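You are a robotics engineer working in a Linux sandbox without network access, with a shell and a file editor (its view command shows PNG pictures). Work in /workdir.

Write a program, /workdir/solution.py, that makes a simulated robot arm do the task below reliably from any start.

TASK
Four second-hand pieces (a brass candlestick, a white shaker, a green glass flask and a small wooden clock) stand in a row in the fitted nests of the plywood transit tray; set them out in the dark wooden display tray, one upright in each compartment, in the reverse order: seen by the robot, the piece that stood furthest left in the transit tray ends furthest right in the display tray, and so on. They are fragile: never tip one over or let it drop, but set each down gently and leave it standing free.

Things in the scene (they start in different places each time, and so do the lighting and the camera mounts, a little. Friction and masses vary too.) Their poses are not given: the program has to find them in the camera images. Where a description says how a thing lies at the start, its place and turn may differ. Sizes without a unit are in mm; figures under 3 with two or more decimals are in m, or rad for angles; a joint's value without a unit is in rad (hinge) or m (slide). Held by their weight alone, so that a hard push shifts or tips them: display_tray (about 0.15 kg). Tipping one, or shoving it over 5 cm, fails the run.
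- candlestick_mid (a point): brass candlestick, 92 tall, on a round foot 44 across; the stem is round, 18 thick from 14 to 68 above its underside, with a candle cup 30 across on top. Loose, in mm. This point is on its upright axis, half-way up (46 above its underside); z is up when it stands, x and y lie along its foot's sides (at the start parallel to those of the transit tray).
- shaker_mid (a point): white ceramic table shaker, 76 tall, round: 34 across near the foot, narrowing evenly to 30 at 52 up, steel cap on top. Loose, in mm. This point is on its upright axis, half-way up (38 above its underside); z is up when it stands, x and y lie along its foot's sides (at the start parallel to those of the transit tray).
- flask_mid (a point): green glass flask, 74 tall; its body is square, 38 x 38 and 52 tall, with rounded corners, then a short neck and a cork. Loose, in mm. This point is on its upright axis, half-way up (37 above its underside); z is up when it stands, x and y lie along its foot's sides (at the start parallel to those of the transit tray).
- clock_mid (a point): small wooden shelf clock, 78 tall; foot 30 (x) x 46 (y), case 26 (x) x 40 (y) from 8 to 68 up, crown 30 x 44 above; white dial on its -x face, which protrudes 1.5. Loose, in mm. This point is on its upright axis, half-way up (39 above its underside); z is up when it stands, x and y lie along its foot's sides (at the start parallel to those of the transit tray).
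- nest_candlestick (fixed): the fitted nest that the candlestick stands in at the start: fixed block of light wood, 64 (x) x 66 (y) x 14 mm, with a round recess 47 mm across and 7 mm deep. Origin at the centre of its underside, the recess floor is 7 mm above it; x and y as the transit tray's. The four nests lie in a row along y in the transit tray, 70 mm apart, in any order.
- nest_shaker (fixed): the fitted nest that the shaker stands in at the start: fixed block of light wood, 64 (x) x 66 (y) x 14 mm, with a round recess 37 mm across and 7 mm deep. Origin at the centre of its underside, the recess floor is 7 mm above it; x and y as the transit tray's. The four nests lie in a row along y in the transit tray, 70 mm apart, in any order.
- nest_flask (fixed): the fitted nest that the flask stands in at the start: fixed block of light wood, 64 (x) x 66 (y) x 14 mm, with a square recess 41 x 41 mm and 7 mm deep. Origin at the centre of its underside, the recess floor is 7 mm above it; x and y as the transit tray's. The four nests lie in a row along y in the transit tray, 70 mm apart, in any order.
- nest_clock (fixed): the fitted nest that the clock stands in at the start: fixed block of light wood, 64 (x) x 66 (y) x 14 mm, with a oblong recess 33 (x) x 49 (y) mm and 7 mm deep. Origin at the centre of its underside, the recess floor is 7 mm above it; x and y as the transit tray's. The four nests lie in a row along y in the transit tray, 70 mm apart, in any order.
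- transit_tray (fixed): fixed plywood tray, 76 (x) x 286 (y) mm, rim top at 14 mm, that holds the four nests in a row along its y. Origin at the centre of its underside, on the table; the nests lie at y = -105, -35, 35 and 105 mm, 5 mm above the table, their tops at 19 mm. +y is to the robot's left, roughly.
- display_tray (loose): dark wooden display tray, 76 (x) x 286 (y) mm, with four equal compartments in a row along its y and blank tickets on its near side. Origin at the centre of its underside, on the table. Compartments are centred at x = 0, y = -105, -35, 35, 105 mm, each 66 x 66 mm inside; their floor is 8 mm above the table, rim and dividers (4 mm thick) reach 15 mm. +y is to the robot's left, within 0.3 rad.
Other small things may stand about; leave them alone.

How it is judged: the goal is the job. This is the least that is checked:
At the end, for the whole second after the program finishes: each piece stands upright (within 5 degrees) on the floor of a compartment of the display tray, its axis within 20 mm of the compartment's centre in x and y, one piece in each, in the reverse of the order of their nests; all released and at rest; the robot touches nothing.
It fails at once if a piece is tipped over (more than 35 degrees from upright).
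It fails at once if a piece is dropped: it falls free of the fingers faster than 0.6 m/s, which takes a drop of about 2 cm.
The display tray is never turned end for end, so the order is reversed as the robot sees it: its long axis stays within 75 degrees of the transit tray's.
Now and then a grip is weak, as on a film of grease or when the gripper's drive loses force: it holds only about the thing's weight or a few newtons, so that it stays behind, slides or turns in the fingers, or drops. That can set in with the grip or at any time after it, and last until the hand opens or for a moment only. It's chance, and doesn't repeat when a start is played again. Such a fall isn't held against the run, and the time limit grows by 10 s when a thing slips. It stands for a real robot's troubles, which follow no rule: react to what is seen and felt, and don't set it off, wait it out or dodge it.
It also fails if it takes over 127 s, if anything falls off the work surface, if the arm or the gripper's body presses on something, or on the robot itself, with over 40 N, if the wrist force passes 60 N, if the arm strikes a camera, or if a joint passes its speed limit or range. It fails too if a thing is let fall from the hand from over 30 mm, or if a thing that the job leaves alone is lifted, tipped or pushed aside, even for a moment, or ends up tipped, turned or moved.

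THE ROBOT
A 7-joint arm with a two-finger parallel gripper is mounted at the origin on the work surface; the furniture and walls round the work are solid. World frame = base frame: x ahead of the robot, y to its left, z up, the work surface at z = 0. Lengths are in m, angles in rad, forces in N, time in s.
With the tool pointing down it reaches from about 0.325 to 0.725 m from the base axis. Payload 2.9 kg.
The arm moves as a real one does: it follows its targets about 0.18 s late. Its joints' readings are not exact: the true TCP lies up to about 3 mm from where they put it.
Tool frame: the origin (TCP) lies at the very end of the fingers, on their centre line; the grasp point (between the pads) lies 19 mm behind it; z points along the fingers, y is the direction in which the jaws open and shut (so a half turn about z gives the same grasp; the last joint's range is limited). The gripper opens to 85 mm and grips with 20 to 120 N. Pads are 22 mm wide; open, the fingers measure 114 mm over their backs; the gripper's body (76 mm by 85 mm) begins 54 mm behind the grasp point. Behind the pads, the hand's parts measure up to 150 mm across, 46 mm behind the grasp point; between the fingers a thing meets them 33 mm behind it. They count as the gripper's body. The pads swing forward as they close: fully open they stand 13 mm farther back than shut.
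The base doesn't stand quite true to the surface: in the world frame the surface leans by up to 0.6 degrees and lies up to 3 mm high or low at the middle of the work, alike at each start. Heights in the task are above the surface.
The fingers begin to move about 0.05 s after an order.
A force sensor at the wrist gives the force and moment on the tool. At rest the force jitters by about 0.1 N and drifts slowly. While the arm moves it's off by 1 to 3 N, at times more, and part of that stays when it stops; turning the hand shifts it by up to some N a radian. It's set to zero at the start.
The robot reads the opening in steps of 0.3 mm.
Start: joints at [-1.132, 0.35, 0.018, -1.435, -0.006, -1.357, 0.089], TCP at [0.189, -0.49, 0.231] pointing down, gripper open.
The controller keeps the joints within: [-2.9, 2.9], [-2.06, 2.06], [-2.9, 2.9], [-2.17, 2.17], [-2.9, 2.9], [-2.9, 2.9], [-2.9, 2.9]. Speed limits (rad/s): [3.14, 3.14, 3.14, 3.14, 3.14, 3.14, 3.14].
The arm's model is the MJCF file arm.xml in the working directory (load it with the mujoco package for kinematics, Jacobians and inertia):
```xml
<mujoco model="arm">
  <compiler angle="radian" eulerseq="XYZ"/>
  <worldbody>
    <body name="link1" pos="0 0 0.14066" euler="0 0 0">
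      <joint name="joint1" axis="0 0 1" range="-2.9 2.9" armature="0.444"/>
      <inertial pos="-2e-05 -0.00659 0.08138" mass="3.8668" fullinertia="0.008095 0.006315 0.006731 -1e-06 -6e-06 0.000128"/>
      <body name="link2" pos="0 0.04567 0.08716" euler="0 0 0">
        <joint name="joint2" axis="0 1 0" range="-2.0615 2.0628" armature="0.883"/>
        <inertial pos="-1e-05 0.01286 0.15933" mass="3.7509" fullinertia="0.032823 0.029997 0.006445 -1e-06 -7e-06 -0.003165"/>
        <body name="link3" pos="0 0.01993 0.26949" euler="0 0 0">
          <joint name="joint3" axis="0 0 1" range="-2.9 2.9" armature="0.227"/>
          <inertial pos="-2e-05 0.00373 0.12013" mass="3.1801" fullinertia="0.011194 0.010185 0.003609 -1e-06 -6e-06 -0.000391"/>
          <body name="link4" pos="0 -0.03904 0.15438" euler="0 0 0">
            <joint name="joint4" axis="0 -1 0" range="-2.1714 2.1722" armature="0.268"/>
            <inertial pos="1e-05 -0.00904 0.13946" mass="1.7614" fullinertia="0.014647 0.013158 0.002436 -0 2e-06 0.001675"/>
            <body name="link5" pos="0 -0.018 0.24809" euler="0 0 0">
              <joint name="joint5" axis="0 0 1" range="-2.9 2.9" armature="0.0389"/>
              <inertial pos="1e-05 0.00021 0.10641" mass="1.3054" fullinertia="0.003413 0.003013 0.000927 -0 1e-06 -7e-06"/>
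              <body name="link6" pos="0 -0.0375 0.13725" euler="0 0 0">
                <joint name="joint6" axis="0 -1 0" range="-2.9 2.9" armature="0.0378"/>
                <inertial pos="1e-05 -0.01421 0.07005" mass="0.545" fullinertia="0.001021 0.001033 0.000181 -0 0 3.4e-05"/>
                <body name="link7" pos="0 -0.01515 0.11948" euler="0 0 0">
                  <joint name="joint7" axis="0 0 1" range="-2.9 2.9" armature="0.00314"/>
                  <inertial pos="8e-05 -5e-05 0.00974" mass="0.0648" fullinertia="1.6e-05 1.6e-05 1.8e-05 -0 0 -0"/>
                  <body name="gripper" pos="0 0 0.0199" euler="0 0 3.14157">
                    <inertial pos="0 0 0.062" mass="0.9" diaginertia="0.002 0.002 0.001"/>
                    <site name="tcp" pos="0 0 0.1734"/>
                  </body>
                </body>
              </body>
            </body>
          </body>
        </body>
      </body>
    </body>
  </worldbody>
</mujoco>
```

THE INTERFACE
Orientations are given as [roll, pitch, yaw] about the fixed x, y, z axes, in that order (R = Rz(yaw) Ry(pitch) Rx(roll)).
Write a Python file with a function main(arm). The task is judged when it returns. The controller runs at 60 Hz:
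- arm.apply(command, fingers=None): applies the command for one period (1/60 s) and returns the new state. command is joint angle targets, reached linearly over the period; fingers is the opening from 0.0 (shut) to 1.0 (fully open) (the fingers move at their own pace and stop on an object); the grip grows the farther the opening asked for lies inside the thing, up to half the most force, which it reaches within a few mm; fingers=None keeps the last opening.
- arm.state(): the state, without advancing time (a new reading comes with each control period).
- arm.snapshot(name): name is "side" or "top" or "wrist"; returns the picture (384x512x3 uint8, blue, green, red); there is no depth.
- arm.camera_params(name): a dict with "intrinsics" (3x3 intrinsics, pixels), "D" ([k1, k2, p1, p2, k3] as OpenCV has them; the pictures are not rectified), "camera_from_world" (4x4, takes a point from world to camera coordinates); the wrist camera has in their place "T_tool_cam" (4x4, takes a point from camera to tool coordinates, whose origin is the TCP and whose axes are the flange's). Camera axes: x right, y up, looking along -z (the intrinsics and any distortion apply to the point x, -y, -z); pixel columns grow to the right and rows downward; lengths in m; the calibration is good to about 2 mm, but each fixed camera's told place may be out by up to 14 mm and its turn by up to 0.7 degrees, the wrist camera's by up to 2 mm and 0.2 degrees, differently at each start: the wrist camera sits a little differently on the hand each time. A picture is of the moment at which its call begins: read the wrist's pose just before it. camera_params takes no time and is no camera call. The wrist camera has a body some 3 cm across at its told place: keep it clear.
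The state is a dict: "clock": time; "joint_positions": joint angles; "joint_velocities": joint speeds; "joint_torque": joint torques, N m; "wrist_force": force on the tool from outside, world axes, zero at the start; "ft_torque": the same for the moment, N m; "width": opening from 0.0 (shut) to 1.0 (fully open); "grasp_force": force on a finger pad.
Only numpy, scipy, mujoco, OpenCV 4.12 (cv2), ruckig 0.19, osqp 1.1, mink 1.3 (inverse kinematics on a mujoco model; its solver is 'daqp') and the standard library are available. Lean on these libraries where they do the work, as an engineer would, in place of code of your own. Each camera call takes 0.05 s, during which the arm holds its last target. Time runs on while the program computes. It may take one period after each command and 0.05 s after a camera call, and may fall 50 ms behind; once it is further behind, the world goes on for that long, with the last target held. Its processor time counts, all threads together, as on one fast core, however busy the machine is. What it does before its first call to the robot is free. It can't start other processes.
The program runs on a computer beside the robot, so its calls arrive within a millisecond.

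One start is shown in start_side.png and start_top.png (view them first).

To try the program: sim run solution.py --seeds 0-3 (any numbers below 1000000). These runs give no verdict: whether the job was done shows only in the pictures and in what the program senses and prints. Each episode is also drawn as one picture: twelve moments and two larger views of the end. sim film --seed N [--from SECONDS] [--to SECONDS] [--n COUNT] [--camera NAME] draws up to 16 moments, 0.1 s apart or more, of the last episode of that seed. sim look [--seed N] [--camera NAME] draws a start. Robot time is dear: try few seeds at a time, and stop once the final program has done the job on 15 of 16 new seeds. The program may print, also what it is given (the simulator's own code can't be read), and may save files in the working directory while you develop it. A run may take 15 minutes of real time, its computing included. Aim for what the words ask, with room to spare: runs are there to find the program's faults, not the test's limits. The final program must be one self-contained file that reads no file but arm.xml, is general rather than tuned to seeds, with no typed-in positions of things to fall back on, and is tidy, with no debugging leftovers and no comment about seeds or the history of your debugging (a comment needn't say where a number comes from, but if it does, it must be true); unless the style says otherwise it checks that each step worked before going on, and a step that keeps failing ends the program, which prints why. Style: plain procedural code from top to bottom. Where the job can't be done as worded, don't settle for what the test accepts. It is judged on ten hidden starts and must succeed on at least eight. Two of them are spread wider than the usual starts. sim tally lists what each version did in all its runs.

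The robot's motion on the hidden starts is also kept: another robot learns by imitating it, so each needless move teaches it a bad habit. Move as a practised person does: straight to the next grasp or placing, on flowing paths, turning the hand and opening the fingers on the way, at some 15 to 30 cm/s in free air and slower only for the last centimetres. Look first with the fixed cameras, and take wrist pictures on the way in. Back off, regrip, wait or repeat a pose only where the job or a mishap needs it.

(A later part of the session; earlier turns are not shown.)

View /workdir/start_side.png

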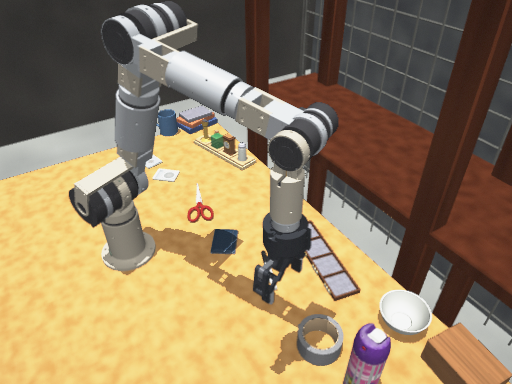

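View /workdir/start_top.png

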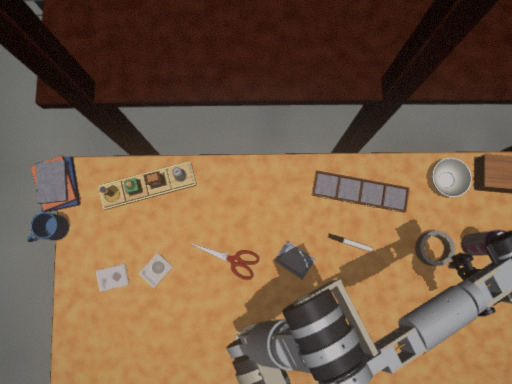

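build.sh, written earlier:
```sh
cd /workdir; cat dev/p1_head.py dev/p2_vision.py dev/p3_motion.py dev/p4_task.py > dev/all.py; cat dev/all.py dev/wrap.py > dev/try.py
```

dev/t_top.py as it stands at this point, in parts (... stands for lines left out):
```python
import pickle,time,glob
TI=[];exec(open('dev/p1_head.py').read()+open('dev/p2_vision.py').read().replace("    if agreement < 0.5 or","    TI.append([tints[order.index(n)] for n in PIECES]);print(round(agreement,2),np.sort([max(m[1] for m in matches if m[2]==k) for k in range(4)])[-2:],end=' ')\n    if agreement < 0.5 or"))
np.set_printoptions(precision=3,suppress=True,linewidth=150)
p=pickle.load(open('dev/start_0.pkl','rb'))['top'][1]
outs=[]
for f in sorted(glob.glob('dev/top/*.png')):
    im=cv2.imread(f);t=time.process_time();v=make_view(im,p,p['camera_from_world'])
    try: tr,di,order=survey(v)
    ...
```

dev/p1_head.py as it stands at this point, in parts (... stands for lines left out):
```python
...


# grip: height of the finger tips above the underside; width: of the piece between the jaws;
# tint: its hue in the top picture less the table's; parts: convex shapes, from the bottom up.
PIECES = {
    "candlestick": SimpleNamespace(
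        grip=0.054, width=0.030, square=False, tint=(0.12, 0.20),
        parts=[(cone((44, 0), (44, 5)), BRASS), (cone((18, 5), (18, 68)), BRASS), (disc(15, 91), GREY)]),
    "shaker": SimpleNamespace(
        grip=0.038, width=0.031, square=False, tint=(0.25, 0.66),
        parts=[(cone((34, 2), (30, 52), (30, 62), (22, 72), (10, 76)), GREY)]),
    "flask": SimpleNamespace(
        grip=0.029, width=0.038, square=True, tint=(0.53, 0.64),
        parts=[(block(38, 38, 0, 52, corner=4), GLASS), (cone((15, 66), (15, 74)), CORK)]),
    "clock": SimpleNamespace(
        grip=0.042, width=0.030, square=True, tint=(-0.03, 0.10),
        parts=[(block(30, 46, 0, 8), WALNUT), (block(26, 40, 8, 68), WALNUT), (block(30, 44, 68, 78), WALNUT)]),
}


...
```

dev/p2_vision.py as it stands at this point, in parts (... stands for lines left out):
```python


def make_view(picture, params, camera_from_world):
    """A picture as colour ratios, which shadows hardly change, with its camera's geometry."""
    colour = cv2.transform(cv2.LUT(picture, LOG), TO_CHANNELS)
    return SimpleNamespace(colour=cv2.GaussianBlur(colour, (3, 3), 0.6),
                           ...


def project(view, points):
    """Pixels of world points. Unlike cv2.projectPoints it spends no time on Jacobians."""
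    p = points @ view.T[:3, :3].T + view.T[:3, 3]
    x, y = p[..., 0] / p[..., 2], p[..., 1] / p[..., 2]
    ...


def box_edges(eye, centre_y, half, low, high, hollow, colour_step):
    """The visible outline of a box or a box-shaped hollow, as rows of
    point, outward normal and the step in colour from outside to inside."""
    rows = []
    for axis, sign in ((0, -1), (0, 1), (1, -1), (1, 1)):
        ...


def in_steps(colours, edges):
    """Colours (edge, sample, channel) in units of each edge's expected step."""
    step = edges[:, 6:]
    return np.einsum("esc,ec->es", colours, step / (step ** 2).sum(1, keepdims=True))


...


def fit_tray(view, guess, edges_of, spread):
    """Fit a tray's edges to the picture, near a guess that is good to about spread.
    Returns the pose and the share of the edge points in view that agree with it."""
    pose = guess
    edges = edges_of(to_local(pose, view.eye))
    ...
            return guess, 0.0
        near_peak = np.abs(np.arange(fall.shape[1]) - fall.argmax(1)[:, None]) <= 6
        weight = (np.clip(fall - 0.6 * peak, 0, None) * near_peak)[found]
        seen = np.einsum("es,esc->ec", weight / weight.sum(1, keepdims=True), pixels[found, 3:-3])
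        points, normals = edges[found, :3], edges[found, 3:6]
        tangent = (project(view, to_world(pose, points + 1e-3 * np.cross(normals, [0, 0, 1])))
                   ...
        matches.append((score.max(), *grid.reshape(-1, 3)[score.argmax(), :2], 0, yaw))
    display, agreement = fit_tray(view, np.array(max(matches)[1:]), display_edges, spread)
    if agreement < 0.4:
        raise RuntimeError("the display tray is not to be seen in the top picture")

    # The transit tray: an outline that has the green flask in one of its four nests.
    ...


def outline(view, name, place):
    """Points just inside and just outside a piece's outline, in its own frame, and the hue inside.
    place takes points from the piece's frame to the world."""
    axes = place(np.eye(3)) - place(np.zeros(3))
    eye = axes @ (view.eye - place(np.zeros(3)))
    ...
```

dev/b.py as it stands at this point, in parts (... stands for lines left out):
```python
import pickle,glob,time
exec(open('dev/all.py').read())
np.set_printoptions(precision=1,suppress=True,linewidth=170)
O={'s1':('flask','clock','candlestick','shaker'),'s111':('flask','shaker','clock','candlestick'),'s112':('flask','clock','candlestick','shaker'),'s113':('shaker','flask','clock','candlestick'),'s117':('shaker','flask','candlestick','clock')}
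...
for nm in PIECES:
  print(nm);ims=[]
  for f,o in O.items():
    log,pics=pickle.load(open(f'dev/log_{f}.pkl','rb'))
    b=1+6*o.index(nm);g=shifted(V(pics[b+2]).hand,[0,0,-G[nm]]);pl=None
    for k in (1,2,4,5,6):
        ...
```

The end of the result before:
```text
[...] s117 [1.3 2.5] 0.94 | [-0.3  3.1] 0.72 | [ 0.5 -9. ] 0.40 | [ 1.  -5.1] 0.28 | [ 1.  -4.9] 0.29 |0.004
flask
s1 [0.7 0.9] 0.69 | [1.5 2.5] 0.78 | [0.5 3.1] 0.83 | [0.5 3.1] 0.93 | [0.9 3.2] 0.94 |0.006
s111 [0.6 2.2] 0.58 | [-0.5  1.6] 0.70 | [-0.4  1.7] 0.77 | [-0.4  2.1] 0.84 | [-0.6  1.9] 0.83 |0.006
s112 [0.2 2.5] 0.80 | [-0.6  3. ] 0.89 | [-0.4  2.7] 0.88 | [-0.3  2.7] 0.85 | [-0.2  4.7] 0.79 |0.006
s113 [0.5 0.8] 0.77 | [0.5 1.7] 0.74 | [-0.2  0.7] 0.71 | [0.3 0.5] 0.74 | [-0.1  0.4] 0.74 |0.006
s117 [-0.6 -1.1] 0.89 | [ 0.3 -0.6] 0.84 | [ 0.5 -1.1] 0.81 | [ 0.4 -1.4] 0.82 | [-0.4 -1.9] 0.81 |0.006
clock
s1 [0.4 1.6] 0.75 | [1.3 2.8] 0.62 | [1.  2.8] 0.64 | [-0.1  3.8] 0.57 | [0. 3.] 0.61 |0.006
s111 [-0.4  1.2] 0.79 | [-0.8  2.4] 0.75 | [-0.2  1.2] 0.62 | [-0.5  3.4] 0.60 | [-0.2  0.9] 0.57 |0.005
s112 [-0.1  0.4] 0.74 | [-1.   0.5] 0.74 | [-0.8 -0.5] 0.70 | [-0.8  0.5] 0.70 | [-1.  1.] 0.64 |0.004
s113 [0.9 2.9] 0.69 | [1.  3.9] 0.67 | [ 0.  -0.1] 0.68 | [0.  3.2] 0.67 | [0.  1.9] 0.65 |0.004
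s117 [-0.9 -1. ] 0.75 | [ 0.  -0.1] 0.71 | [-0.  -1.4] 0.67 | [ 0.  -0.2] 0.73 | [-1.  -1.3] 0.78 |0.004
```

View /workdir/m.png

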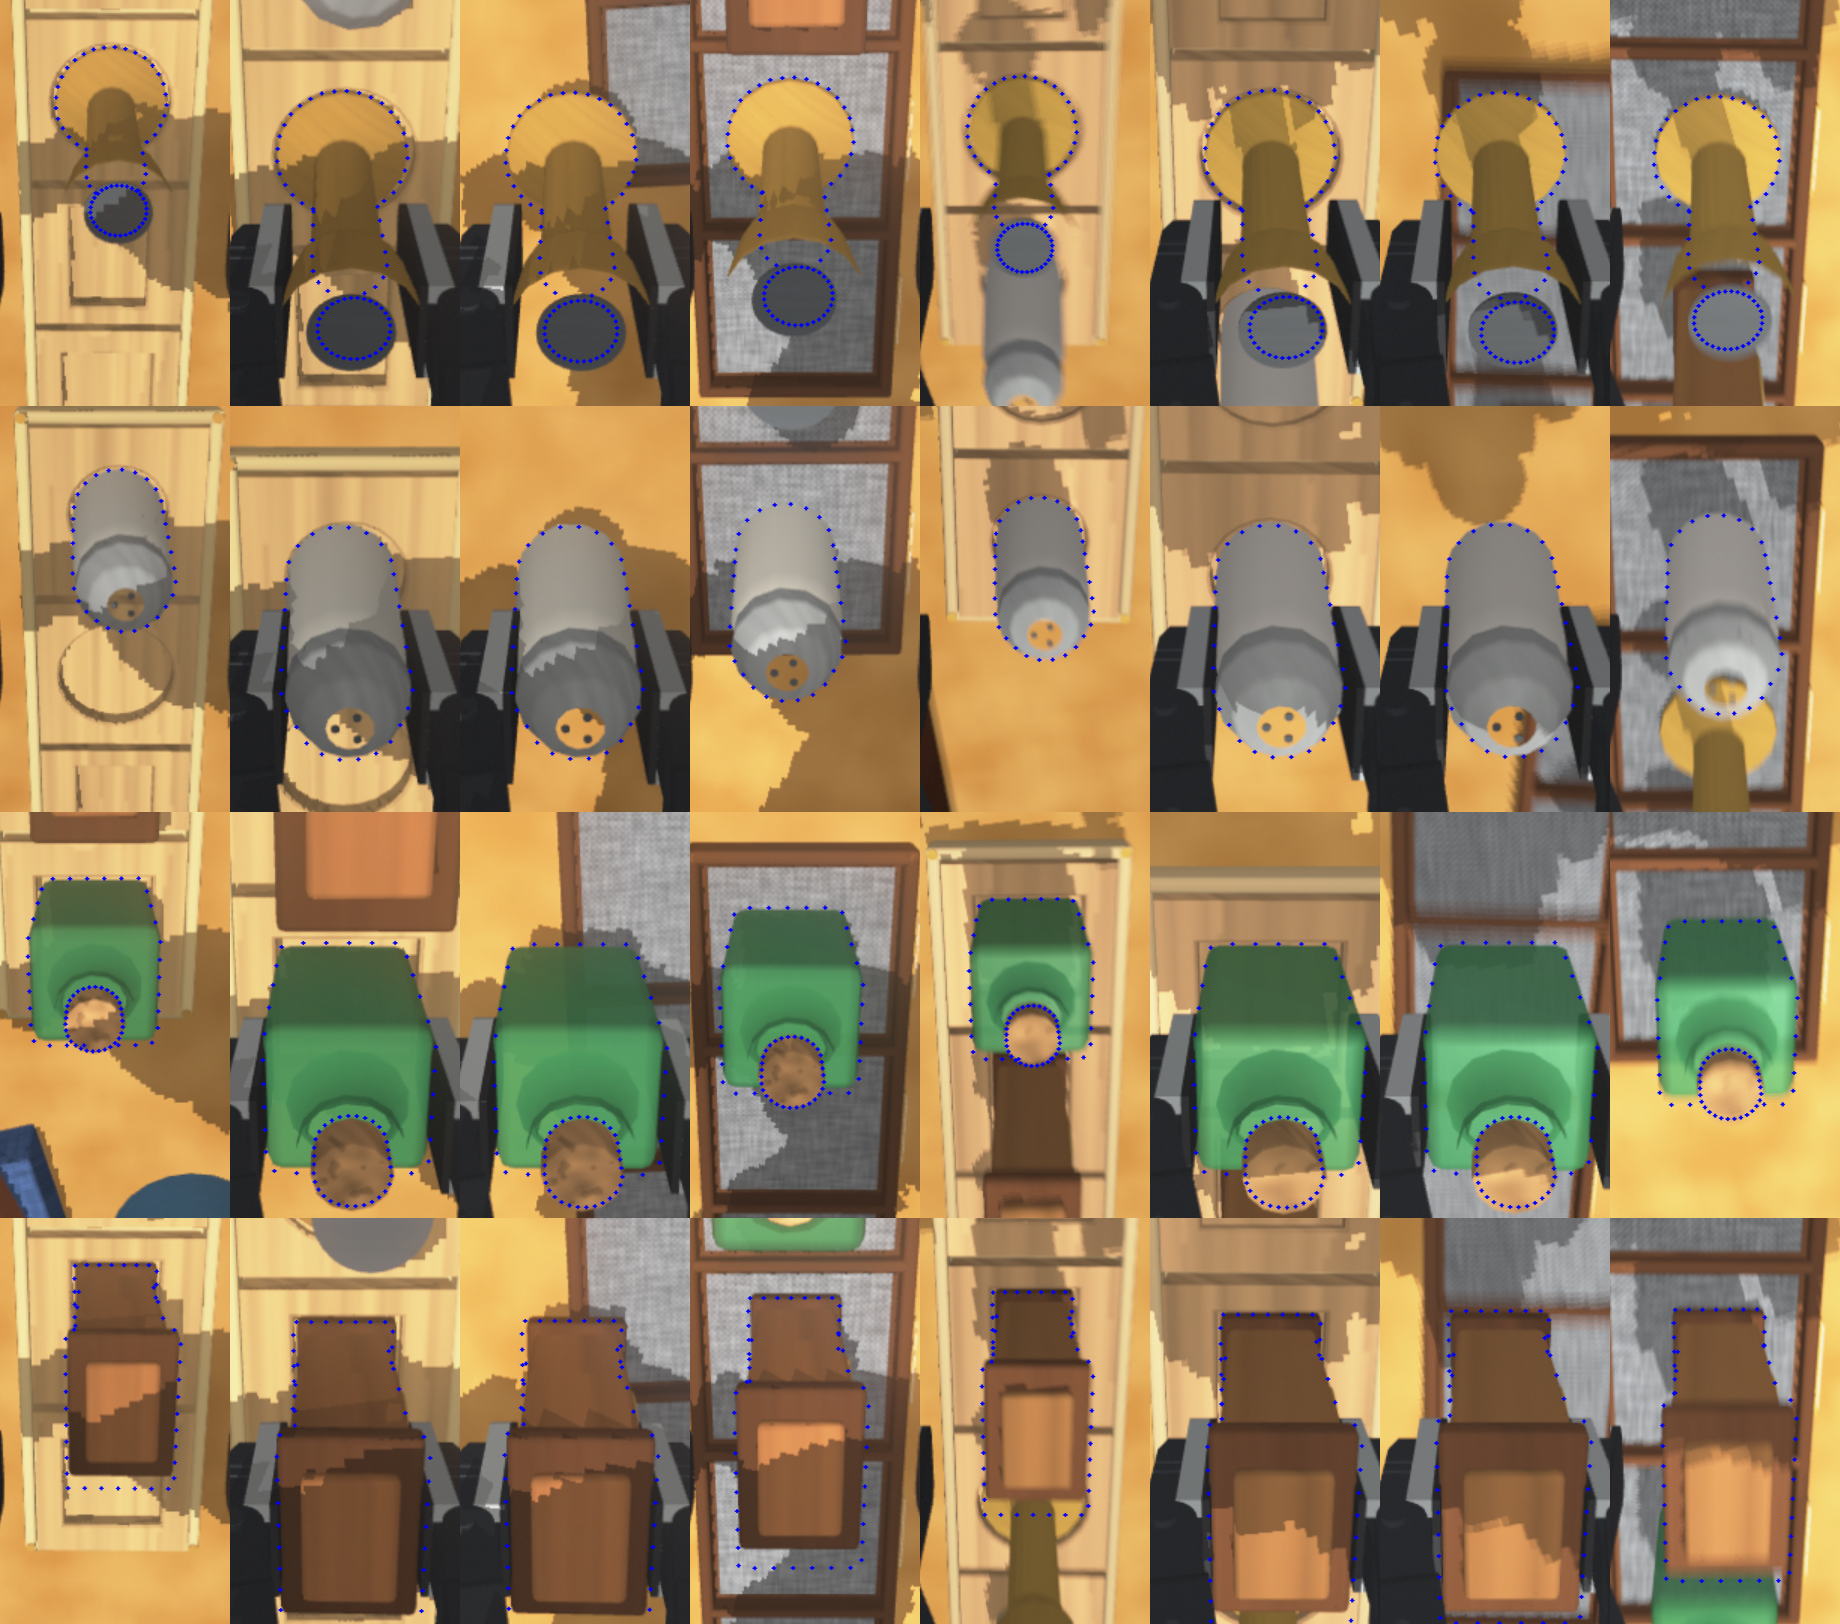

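```bash
cd /workdir; python - <<'E'
s=open('dev/p1_head.py').read()
s=s.replace('''parts=[(cone((44, 0), (44, 5)), BRASS), (cone((18, 5), (18, 68)), BRASS), (disc(15, 91), GREY)]),''','''parts=[(cone((44, 0), (44, 5)), BRASS), (cone((18, 5), (18, 64)), BRASS),
               (cone((22, 64), (30, 90)), None), (disc(17.5, 92), GREY)]),''')
s=s.replace("block(38, 38, 0, 52, corner=4)","block(38, 38, 1, 50, corner=4)").replace('''parts=[(block(30, 46, 0, 8), WALNUT), (block(26, 40, 8, 68), WALNUT), (block(30, 44, 68, 78), WALNUT)]''','''parts=[(block(30, 46, 0, 8), WALNUT), (block(26, 40, 8, 68), WALNUT),
               (block(30, 44, 68, 73), WALNUT)]''')
s=s.replace('''# tint: its hue in the top picture less the table's; parts: convex shapes, from the bottom up.''','''# tint: its hue in the top picture less the table's; parts: convex shapes from the bottom up,
# with their hues (None: the part shows no dependable outline).''')
open('dev/p1_head.py','w').write(s)
E
cat > dev/p2_vision.py <<'E'

# ---------------------------------------------------------------- pictures

GREEN, BLUE, BRIGHT = range(3)              # channels of a view: log g/r, log b/r, log brightness
LOG = np.log(np.arange(256, dtype=np.float32) + 6)
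TO_CHANNELS = np.array([[0, 1, -1], [1, 0, -1], [1 / 3, 1 / 3, 1 / 3]])


def make_view(picture, params, camera_from_world):
    """A picture as colour ratios, which shadows hardly change, with its camera's geometry."""
    colour = cv2.transform(cv2.LUT(picture, LOG), TO_CHANNELS)
    return SimpleNamespace(colour=cv2.GaussianBlur(colour, (3, 3), 0.6),
                           K=params["intrinsics"], D=params["D"],
                           T=np.diag([1, -1, -1, 1]) @ camera_from_world,
                           eye=np.linalg.inv(camera_from_world)[:3, 3])


def project(view, points):
    """Pixels of world points. Unlike cv2.projectPoints it spends no time on Jacobians."""
    p = points @ view.T[:3, :3].T + view.T[:3, 3]
    x, y = p[..., 0] / p[..., 2], p[..., 1] / p[..., 2]
    k1, k2, p1, p2, k3 = view.D
    r2 = x * x + y * y
    radial = 1 + r2 * (k1 + r2 * (k2 + r2 * k3))
    u = x * radial + 2 * p1 * x * y + p2 * (r2 + 2 * x * x)
    v = y * radial + 2 * p2 * x * y + p1 * (r2 + 2 * y * y)
    return np.stack([view.K[0, 0] * u + view.K[0, 2], view.K[1, 1] * v + view.K[1, 2]], -1)


def sample(view, points):
    """Colours at a 2-D array of world points; NaN outside the picture."""
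    return cv2.remap(view.colour, project(view, points).astype(np.float32), None, cv2.INTER_LINEAR,
                     borderValue=(np.nan,) * 3)


def without(view, shapes):
    """The view with some convex shapes blanked out."""
    colour = view.colour.copy()
    for vertices in shapes:
        pixels = np.clip(project(view, vertices), -2000, 2000).astype(np.int32)
        cv2.fillConvexPoly(colour, cv2.convexHull(pixels), (np.nan,) * 3)
    return SimpleNamespace(**{**vars(view), "colour": colour})


def best_of(candidates, scores):
    """The middle of the candidates that score about as well as the best one, near it."""
    best = candidates[scores.argmax()]
    near = np.abs(candidates - best).max(1) < 0.005
    weights = (np.clip(scores - 0.9 * scores.max(), 0, None) + 1e-12) * near
    return weights @ candidates / weights.sum()


# ---------------------------------------------------------------- seeing the trays

def box_edges(eye, centre_y, half, low, high, hollow, colour_step):
    """The visible outline of a box or a box-shaped hollow, as rows of
    point, outward normal and the step in colour from outside to inside."""
    rows = []
    for axis, sign in ((0, -1), (0, 1), (1, -1), (1, 1)):
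        normal = np.eye(3)[axis] * sign
        span = half[1 - axis] - 0.006
        along = np.linspace(-span, span, int(span / 0.004))
        points = normal * half[axis] + np.outer(along, np.eye(3)[1 - axis]) + [0, centre_y, 0]
        eye_outside = (eye - points[0]) @ normal > 0
        points[:, 2] = low if eye_outside != hollow else high
        rows.append(np.hstack([points, np.tile([*normal, *colour_step], (len(points), 1))]))
    return np.vstack(rows)


def transit_edges(eye):
    return box_edges(eye, 0, TRAY_HALF, 0, TRANSIT_RIM, False, [0, 0.12, 0])


def display_edges(eye):
    felt = [box_edges(eye, y, [FELT_HALF] * 2, DISPLAY_FLOOR, DISPLAY_RIM, True, [0.3, 0, 0]) for y in SLOTS]
    return np.vstack(felt + [box_edges(eye, 0, TRAY_HALF, 0, DISPLAY_RIM, False, [0, 0, -0.4])])


def in_steps(colours, edges):
    """Colours (edge, sample, channel) in units of each edge's expected step."""
    step = edges[:, 6:]
    return np.einsum("esc,ec->es", colours, step / np.square(step).sum(1, keepdims=True))


def match_tray(view, pose, edges_of, shifts):
    """For each shift of a tray, the share of its edges that the picture bears out."""
    edges = edges_of(to_local(pose, view.eye))[::2]
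    inside, outside = (sample(view, to_world(pose, edges[:, :3] + gap * edges[:, 3:6])[:, None] + shifts)
                       for gap in (-0.0025, 0.0025))
    return np.nan_to_num(np.clip(in_steps(inside - outside, edges), -1, 1)).mean(0)


def fit_tray(view, guess, edges_of, spread):
    """Fit a tray's edges to the picture, near a guess that is good to about spread.
    Returns the pose, or None if too few of the edges in view agree with it."""
    pose = guess
    edges = edges_of(to_local(pose, view.eye))
    for reach in (0.007, 0.004):
        offsets = np.linspace(-reach, reach, 29)
        across = to_world(pose, edges[:, None, :3] + offsets[:, None] * edges[:, None, 3:6])
        profile = in_steps(sample(view, across), edges)
        in_view = np.isfinite(profile).all(1)
        fall = np.nan_to_num(profile[:, :-6] - profile[:, 6:])
        peak = fall.max(1, keepdims=True)
        found = in_view & (peak[:, 0] > 0.35)
        if found.sum() < 20:
            return None
        near_peak = np.abs(np.arange(fall.shape[1]) - fall.argmax(1)[:, None]) <= 6
        weight = (np.clip(fall - 0.6 * peak, 0, None) * near_peak)[found]
        seen = project(view, np.einsum("es,esc->ec", weight / weight.sum(1)[:, None], across[found, 3:-3]))
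        points, normals = edges[found, :3], edges[found, 3:6]
        tangent = (project(view, to_world(pose, points + 1e-3 * np.cross(normals, [0, 0, 1])))
                   - project(view, to_world(pose, points)))
        normal = tangent[:, ::-1] * [1, -1] / np.linalg.norm(tangent, axis=1, keepdims=True)

        def misfit(p):
            errors = ((project(view, to_world(p, points)) - seen) * normal).sum(1)
            return np.concatenate([errors, (p - guess) / spread])

        result = least_squares(misfit, pose, loss="soft_l1", x_scale=1e-3, max_nfev=8)
        pose = result.x
    agreeing = (np.abs(result.fun[:-4]) < 2.5).sum()
    return pose if agreeing > 0.5 * in_view.sum() else None


# ---------------------------------------------------------------- seeing the pieces

def outline(view, name, place):
    """Points just inside and just outside a piece's outline, in its own frame, and the hue inside.
    place takes points from the piece's frame to the world."""
    origin = place(np.zeros(3))
    eye = (place(np.eye(3)) - origin) @ (view.eye - origin)
    parts = PIECES[name].parts
    pixels = [project(view, place(vertices)).astype(np.float32) for vertices, _ in parts]
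    hulls = [cv2.convexHull(p, returnPoints=False)[:, 0] for p in pixels]
    rows = []
    for i, (vertices, hue) in enumerate(parts):
        if hue is None:
            continue
        ring = vertices[np.append(hulls[i], hulls[i][0])]
        sides = np.diff(ring, axis=0)
        length = np.append(0, np.linalg.norm(sides, axis=1).cumsum())
        marks = np.arange(0.001, length[-1], 0.003)
        points = np.column_stack([np.interp(marks, length, axis) for axis in ring.T])
        gaps = np.cross(sides[np.searchsorted(length, marks) - 1], points - eye)
        gaps *= np.sign(((points - vertices.mean(0)) * gaps).sum(1, keepdims=True))
        gaps *= 0.0015 / np.linalg.norm(gaps, axis=1, keepdims=True)
        covers = [pixels[j][hulls[j]] for j in range(len(parts)) if j > i or (j < i and parts[j][1] == hue)]
        for point, gap, pixel in zip(points, gaps, project(view, place(points + gaps))):
            if all(cv2.pointPolygonTest(cover, pixel, False) < 0 for cover in covers):
                rows.append((point - gap, point + gap, hue))
    return [np.array(column) for column in zip(*rows)]


def match_outline(view, inside, outside, hues):
    """For points given as (point, candidate, xyz): the share of each candidate's outline
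    that has the piece's hue inside and another hue outside."""
    inner, outer = (np.minimum(sample(view, points)[..., :2], GLASS[0]) for points in (inside, outside))
    weights = np.float32([4, 1])
    likeness = np.exp(-np.square(inner - np.float32(hues)[:, None]) @ weights / 0.25 ** 2)
    contrast = np.sqrt(np.square(inner - outer) @ weights)
    return np.nan_to_num(likeness * np.clip((contrast - 0.03) / 0.1, 0, 1)).mean(0)


def match_piece(view, name, pose, shifts):
    """How well an upright piece fits the picture at each shift from pose."""
    inside, outside, hues = outline(view, name, lambda points: to_world(pose, points))
    return match_outline(view, to_world(pose, inside)[:, None] + shifts,
                         to_world(pose, outside)[:, None] + shifts, hues)


def locate_piece(view, name, guess, reach=0.008):
    """The pose of a piece that stands within reach of guess, or None."""
    shifts = square_grid(reach, 0.001)
    scores = match_piece(view, name, guess, shifts)
    return guess + np.append(best_of(shifts, scores), 0) if scores.max() > SEEN else None


def match_held(view, name, offset, slides, tilts):
    """How well the held piece, gripped at offset in the hand, fits the picture after it has
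    slid down by each of slides and turned about the jaws' axis by the matching one of tilts."""
    pivot = np.array([0, 0, 0.01])
    inside, outside, hues = outline(view, name, lambda points: to_world(view.hand, points + offset))
    turns = Rotation.from_rotvec(np.outer(tilts, [1, 0, 0])).as_matrix()
    drops = np.outer(slides, [0, 0, 1])
    inside, outside = (
        to_world(view.hand, np.einsum("cij,pcj->pci", turns, (points + offset - pivot)[:, None] - drops,
                                      optimize=True) + pivot)
        for points in (inside, outside))
    return match_outline(view, inside, outside, hues)


# ---------------------------------------------------------------- the first look, from above

CELL = 0.003
PLAN = np.stack(np.meshgrid(np.arange(0.15, 0.75, CELL), np.arange(-0.75, 0.75, CELL), [DISPLAY_RIM],
                            indexing="ij"), -1)[:, :, 0]
TRAY_YAWS = np.arange(-0.56, 0.57, 0.035)
ROUGH = np.array([0.02, 0.02, 1e-5, 0.1])


def beyond_tray(tray, points):
    """How far points lie outside a tray's outline; negative inside."""
    return (np.abs(to_local(tray, points)[..., :2]) - TRAY_HALF).max(-1)


def find_display(view, tint):
    """Four grey squares in a row, on a ground that isn't grey."""
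    grey = np.clip(tint[..., BLUE], 0, 0.6)
    patch = np.stack(np.meshgrid(np.arange(-42, 43), np.arange(-56, 57), [0], indexing="ij"), -1)[:, :, 0] * CELL
    matches = []
    for yaw in TRAY_YAWS:
        tray = np.array([0, 0, 0, yaw])
        x, y, _ = np.moveaxis(to_local(tray, patch), -1, 0)
        felt = (np.abs(x) < FELT_HALF) & (np.abs(y[..., None] - SLOTS).min(-1) < FELT_HALF)
        around = (beyond_tray(tray, patch) < 0.012) & ~felt
        scores = cv2.filter2D(grey, -1, np.float32(felt / felt.sum() - around / around.sum()))
        matches.append((scores.max(), *PLAN.reshape(-1, 3)[scores.argmax(), :2], 0, yaw))
    display = fit_tray(view, np.array(max(matches)[1:]), display_edges, ROUGH)
    if display is None:
        raise RuntimeError("the display tray is not to be seen in the top picture")
    return display


def find_transit(view, tint, table):
    """An outline with the green flask in one of its nests. Returns its pose and the pieces by slot."""
    colour = tint + table
    green = np.clip(np.minimum(colour[..., GREEN], colour[..., GREEN] - colour[..., BLUE]), 0, 0.3)
    green = cv2.GaussianBlur(green * (tint[..., BRIGHT] > -1.3), (0, 0), 0.012 / CELL)
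    spot = PLAN.reshape(-1, 3)[green.argmax()]
    mid_height = NEST_FLOOR + 0.04
    flask = view.eye + (spot - view.eye) * (mid_height - view.eye[2]) / (spot[2] - view.eye[2])
    shifts = square_grid(0.006, 0.003)
    matches = []
    for yaw in TRAY_YAWS:
        for slot, y in enumerate(SLOTS):
            pose = shifted(np.append(flask, yaw), [0, -y, -mid_height])
            scores = match_tray(view, pose, transit_edges, shifts)
            matches.append((scores.max(), pose + np.append(shifts[scores.argmax()], 0), slot))
    _, pose, flask_slot = max(matches, key=lambda match: match[0])
    transit = fit_tray(view, pose, transit_edges, ROUGH)
    if transit is None:
        raise RuntimeError("the transit tray is not to be seen in the top picture")

    places = np.array([[[0, y, mid_height]] for y in SLOTS]) + square_grid(0.012, 0.004)
    tints = (sample(view, to_world(transit, places)) - table).mean(1)[:, :2]
    order = min(permutations(PIECES),
                key=lambda names: np.square(tints - [PIECES[name].tint for name in names]).sum())
    if order[flask_slot] != "flask":
        raise RuntimeError("the pieces can't be told apart in the top picture")
    return transit, order


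def survey(view):
    """Rough poses of the trays, the pieces by slot, and a map of the distance to the
    nearest thing that is neither tray nor bare table."""
    plan = sample(view, PLAN)
    table = np.median(plan[plan[..., BLUE] < np.nanpercentile(plan[..., BLUE], 35)], axis=0)
    tint = np.nan_to_num(plan - table)
    display = find_display(view, tint)
    transit, order = find_transit(view, tint, table)
    bare = (np.abs(tint[..., BLUE]) < 0.35) & (np.abs(tint[..., GREEN] - 0.05) < 0.22)
    bare |= (beyond_tray(display, PLAN) < 0.012) | (beyond_tray(transit, PLAN) < 0.02)
    room = cv2.distanceTransform(cv2.medianBlur(bare.astype(np.uint8), 3), cv2.DIST_L2, 5) * CELL
    return transit, display, order, room

E
sed -i 's/^BRASS, GREY = .*/&\nSEEN = 0.4                                  # share of its outline that shows a piece is there/' dev/p1_head.py
sh dev/build.sh
cat > dev/t_top.py <<'E'
import pickle,time,glob
exec(open('dev/all.py').read())
np.set_printoptions(precision=3,suppress=True,linewidth=150)
p=pickle.load(open('dev/start_0.pkl','rb'))['top'][1]
outs=[]
for f in sorted(glob.glob('dev/top/*.png')):
    im=cv2.imread(f);t=time.process_time();v=make_view(im,p,p['camera_from_world'])
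    try: tr,di,order,room=survey(v)
    except RuntimeError as e: print(f,e);continue
    print(f,tr,di,[o[:2] for o in order],'%.2f'%(time.process_time()-t))
    o=cv2.remap(im,project(v,PLAN).astype('f4'),None,1);o[room<.035]//=2;o[room==0,0]=200
    outs.append(o[160:30:-1,::-1][:,30:-30])
cv2.imwrite('m.png',np.vstack([np.hstack(outs[i*4:i*4+4]) for i in range(len(outs)//4)]))
E
OMP_NUM_THREADS=1 python dev/t_top.py | awk 'NR<4||/not/'
cat > dev/b.py <<'E'
import pickle,glob,time
exec(open('dev/all.py').read())
np.set_printoptions(precision=1,suppress=True,linewidth=170)
O={'s1':('flask','clock','candlestick','shaker'),'s111':('flask','shaker','clock','candlestick'),'s112':('flask','clock','candlestick','shaker'),'s113':('shaker','flask','clock','candlestick'),'s117':('shaker','flask','candlestick','clock')}
def V(p):
    n,s,im,c=p;robot.state=s;v=make_view(im,c,np.linalg.inv(tool_frame()@c['T_tool_cam']));v.hand=hand_pose();return v
G={'candlestick':.054,'shaker':.04,'flask':.029,'clock':.042}
S,Ti=[a.ravel() for a in np.meshgrid(np.arange(-.004,.037,.002),np.arange(-.4,.41,.05))]
for nm in PIECES:
  print(nm)
  for f,o in O.items():
    log,pics=pickle.load(open(f'dev/log_{f}.pkl','rb'))
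    b=1+6*o.index(nm);v=V(pics[b+2]);p=locate_piece(v,nm,shifted(v.hand,[0,0,-G[nm]]));off=to_local(v.hand,p[:3]);print(f,off*1000,end=' ')
    for k in (2,3,4,5):
        v=V(pics[b+k]);t=time.process_time();sc=match_held(v,nm,off,S,Ti);i=sc.argmax();dt=time.process_time()-t
        print('s%3.0f t%5.2f %.2f/%.2f far %.2f|'%(S[i]*1000,Ti[i],sc[i],sc[(abs(S)<1e-6)&(abs(Ti)<1e-6)][0],sc[(S>.007)|(abs(Ti)>.16)].max()),end=' ')
    print('%.3f'%dt)
print('display')
np.set_printoptions(precision=4)
DI={'s1':[.396,-.189,-.002,.264],'s111':[.47,.255,-.002,.103],'s112':[.446,.223,-.002,-.25],'s113':[.424,.251,-.002,.078],'s117':[.5,.293,-.003,-.062]}
for fh in (.033,.032,.031):
  FELT_HALF=fh
  for f,o in O.items():
    log,pics=pickle.load(open(f'dev/log_{f}.pkl','rb'));out=[]
    for i,nm in enumerate(o):
      for k in (4,5,6):
        v=V(pics[1+6*i+k]);w=width()/2
        sh=[to_world(v.hand,block(40,36,-2,60)+[s*(w+.02),0,0]) for s in(-1,1)]+[to_world(v.hand,block(2000*w,50,-G[nm]*1000,50))]
        r=fit_tray(without(v,sh),np.array(DI[f]),display_edges,np.array([.004,.004,.001,.01]))
        out.append('   --    ' if r is None else '%2.0f %2.0f %2.0f'%tuple((r-DI[f])[:3]*1000)+'')
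    print(fh,f,' | '.join(out))
E
OMP_NUM_THREADS=1 python dev/b.py
```

View /workdir/m.png

```text
dev/top/100.png the display tray is not to be seen in the top picture
dev/top/101.png [ 0.391  0.23  -0.    -0.118] [ 0.454 -0.266 -0.     0.009] ['cl', 'sh', 'fl', 'ca'] 0.26
dev/top/102.png the display tray is not to be seen in the top picture
dev/top/106.png the display tray is not to be seen in the top picture
dev/top/111.png the display tray is not to be seen in the top picture
dev/top/113.png the display tray is not to be seen in the top picture
dev/top/116.png the display tray is not to be seen in the top picture
dev/top/121.png the display tray is not to be seen in the top picture
dev/top/122.png the display tray is not to be seen in the top picture
dev/top/123.png the display tray is not to be seen in the top picture
dev/top/125.png the display tray is not to be seen in the top picture
dev/top/127.png the display tray is not to be seen in the top picture
dev/top/131.png the display tray is not to be seen in the top picture
dev/top/133.png the display tray is not to be seen in the top picture
dev/top/135.png the display tray is not to be seen in the top picture
dev/top/138.png the display tray is not to be seen in the top picture
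dev/top/139.png the display tray is not to be seen in the top picture
candlestick
s1 [  1.    0.6 -54. ] s  0 t-0.00 0.82/0.82 far 0.58| s  0 t-0.00 0.82/0.82 far 0.56| s  0 t-0.00 0.69/0.69 far 0.49| s  0 t-0.00 0.75/0.75 far 0.73| 0.007
s111 [ -0.9   3.1 -54. ] s  0 t-0.00 0.86/0.86 far 0.71| s  0 t-0.00 0.84/0.84 far 0.64| s  2 t-0.00 0.75/0.72 far 0.61| s  2 t-0.00 0.76/0.71 far 0.62| 0.007
s112 [ -1.6   1.  -54. ] s  0 t-0.00 0.94/0.94 far 0.74| s  0 t-0.00 0.92/0.92 far 0.78| s  8 t 0.05 0.78/0.73 far 0.78| s  2 t-0.00 0.91/0.87 far 0.74| 0.007
s113 [ -0.9   2.4 -54. ] s  0 t-0.00 0.85/0.85 far 0.67| s  0 t-0.00 0.83/0.83 far 0.64| s  0 t-0.00 0.68/0.68 far 0.68| s  0 t-0.00 0.84/0.84 far 0.66| 0.007
s117 [ -0.7  -0.7 -54. ] s  0 t-0.00 0.89/0.89 far 0.64| s  0 t-0.00 0.89/0.89 far 0.65| s  0 t-0.00 0.73/0.73 far 0.70| s  0 t-0.00 0.64/0.64 far 0.50| 0.007
shaker
s1 [  1.8   0.6 -40. ] s  0 t-0.00 0.71/0.71 far 0.54| s  0 t-0.00 0.71/0.71 far 0.54| s  0 t-0.00 0.71/0.71 far 0.55| s  0 t-0.00 0.57/0.57 far 0.42| 0.007
s111 [  0.   -0.6 -40. ] s  0 t-0.00 0.58/0.58 far 0.47| s  0 t-0.00 0.56/0.56 far 0.46| s  0 t-0.00 0.56/0.56 far 0.48| s  0 t-0.00 0.55/0.55 far 0.40| 0.007
s112 [ -1.2  -0.  -40. ] s  0 t-0.00 0.71/0.71 far 0.60| s  0 t-0.00 0.71/0.71 far 0.60| s  0 t-0.00 0.68/0.68 far 0.63| s  2 t-0.00 0.62/0.61 far 0.53| 0.007
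s113 [ -0.2   1.5 -40. ] s  0 t-0.00 0.77/0.77 far 0.65| s  0 t-0.00 0.78/0.78 far 0.68| s  0 t-0.00 0.71/0.71 far 0.67| s  0 t-0.00 0.77/0.77 far 0.66| 0.007
s117 [ -0.3   2.8 -40. ] s  0 t-0.00 0.72/0.72 far 0.64| s 28 t-0.05 0.74/0.27 far 0.74| s 28 t-0.05 0.48/0.29 far 0.48| s 28 t-0.05 0.50/0.27 far 0.50| 0.007
flask
s1 [  1.4   3.2 -29. ] s  0 t-0.00 0.73/0.73 far 0.58| s  0 t-0.00 0.73/0.73 far 0.61| s  0 t-0.00 0.82/0.82 far 0.61| s  0 t-0.00 0.92/0.92 far 0.72| 0.012
s111 [ -0.2   1.8 -29. ] s  0 t-0.05 0.55/0.55 far 0.48| s  0 t-0.00 0.55/0.55 far 0.48| s  0 t-0.00 0.71/0.71 far 0.55| s  2 t-0.00 0.85/0.84 far 0.64| 0.012
s112 [ -1.4   3.4 -29. ] s  0 t-0.00 0.88/0.88 far 0.67| s  0 t-0.00 0.83/0.83 far 0.62| s  0 t-0.00 0.82/0.82 far 0.65| s  0 t-0.00 0.85/0.85 far 0.68| 0.009
s113 [ -0.3   1.2 -29. ] s  0 t-0.00 0.83/0.83 far 0.66| s  0 t-0.00 0.83/0.83 far 0.66| s  2 t-0.00 0.74/0.73 far 0.59| s  0 t-0.05 0.72/0.72 far 0.55| 0.009
s117 [ -0.2  -1.2 -29. ] s  0 t-0.00 0.90/0.90 far 0.71| s  0 t-0.00 0.89/0.89 far 0.72| s  2 t-0.00 0.80/0.78 far 0.61| s  0 t-0.05 0.78/0.76 far 0.60| 0.008
clock
s1 [  1.    1.9 -42. ] s  0 t-0.00 0.86/0.86 far 0.73| s  0 t-0.00 0.85/0.85 far 0.72| s  0 t-0.00 0.80/0.80 far 0.68| s  0 t 0.05 0.77/0.74 far 0.68| 0.010
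s111 [ -0.1   1.7 -42. ] s  0 t-0.00 0.91/0.91 far 0.77| s  0 t-0.00 0.91/0.91 far 0.78| s  0 t-0.00 0.78/0.78 far 0.67| s  0 t-0.00 0.77/0.77 far 0.68| 0.010
s112 [ -1.2   1.  -42. ] s  0 t-0.00 0.88/0.88 far 0.73| s  0 t-0.00 0.88/0.88 far 0.74| s  2 t-0.05 0.87/0.82 far 0.73| s  0 t-0.00 0.88/0.88 far 0.76| 0.010
s113 [ -0.2   2.7 -42. ] s  2 t 0.05 0.79/0.73 far 0.67| s  2 t-0.00 0.78/0.72 far 0.66| s  2 t 0.05 0.78/0.71 far 0.72| s  2 t 0.05 0.79/0.74 far 0.68| 0.010
s117 [ -0.4   0.2 -42. ] s  0 t-0.00 0.90/0.90 far 0.77| s  0 t-0.00 0.90/0.90 far 0.77| s  2 t-0.00 0.83/0.81 far 0.72| s  0 t-0.00 0.90/0.90 far 0.80| 0.010
display
0.033 s1 -0  0 -0 | -2  2 -1 | -1  2 -1 |  1 -0 -0 | -1  1 -1 | -0  1 -1 |  1 -1 -0 | -0  2 -1 |  0  2 -1 |  3 -0  0 |  1  0 -0 |  2  0 -0
0.033 s111  0 -1 -0 |  2 -1 -1 |  2 -1 -0 | -1 -0 -2 |  1 -1 -1 |  1 -1 -0 | -3  0 -1 | -1 -1 -1 | -0 -1 -0 |    --     | -2 -0 -1 | -2 -0 -1
0.033 s112  2 -0 -2 |  3 -4 -1 |  3 -3  0 |  0 -1 -1 |  2 -4 -1 |  2 -3  1 |    --     |  1 -3 -1 |  1 -3  0 |    --     | -0 -2 -2 | -0 -1  0
0.033 s113  1  0 -1 |  2  1 -1 |  2  1 -1 | -1  1 -3 |  1  1 -2 |  1  1 -2 |    --     | -1  1 -2 |  0  2 -4 |    --     | -2  2 -2 |    --    
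0.033 s117 -0 -0 -1 |  1  0 -1 |  1  0 -1 |    --     | -0  1 -2 |  0  0 -2 |    --     | -1 -0  1 | -1 -0  0 |    --     | -2  1  1 |    --    
0.032 s1 -0 -0  0 | -2  1 -1 | -2  2 -1 |  1 -0  0 | -1  1 -1 | -0  1 -0 |  2 -1  0 |  0  1 -1 |  0  1 -0 |  3 -0  0 |  1  1 -1 |  2  0 -0
0.032 s111  0 -1 -0 |  2 -1 -0 |  2 -1 -0 | -1 -0 -1 |  1 -1 -0 |  1 -1 -0 | -2  0 -1 | -1 -1 -0 | -0 -1 -0 |    --     | -2 -0 -1 | -2 -0 -1
0.032 s112  2  0 -1 |  3 -4 -1 |  3 -4  1 |  0 -1 -0 |  2 -4 -1 |  2 -3  1 |    --     |  1 -4 -1 |  1 -3  1 |    --     | -1 -2 -1 | -0 -2  0
0.032 s113  0  0 -0 |  2  1 -1 |  2  0 -0 | -1  1 -1 |  1  1 -1 |  1  0 -0 |    --     | -0  1 -1 |  0  1 -1 |    --     | -2  1 -1 |    --    
0.032 s117 -0  0 -1 |  1  0 -1 |  1  0 -1 | -1  1  1 | -0  0 -1 | -0  0 -1 |    --     | -1 -1  2 | -1 -1  3 |    --     | -2  1  1 |    --    
0.031 s1  0 -0  2 | -1  1  0 | -1  1 -0 |  1 -0  2 | -1  1  0 | -0  0  1 |  2 -1  2 |  0  1  1 |  1 -0  1 |  3  0  2 |  1  1  1 |  2  0  1
0.031 s111  0 -0  1 |  2 -1  1 |  2 -2  1 | -1 -0  1 |  1 -2  1 |  1 -2  1 | -2  0 -1 | -1 -2  1 | -0 -2  1 |    --     | -2 -1  0 |    --    
0.031 s112  2  2  0 |  3 -5  0 |  3 -4  3 | -0 -2  1 |  2 -4  0 |  2 -4  3 |    --     |  1 -4  1 |  1 -3  2 |    --     | -1 -3 -0 | -0 -2  1
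0.031 s113  0  1  1 |  2  0  1 |  2  0  1 | -1  0  1 |  1  0  1 |  1  0  1 |    --     | -0  0  1 | -0  0  1 |    --     | -2  1  1 |    --    
0.031 s117 -0  1  1 |  1 -0  1 |  1 -0  0 | -1  1  2 | -0 -0  1 | -0 -0  0 |    --     | -1 -1  2 | -0  0  3 |    --     | -2  0  2 |    --
```

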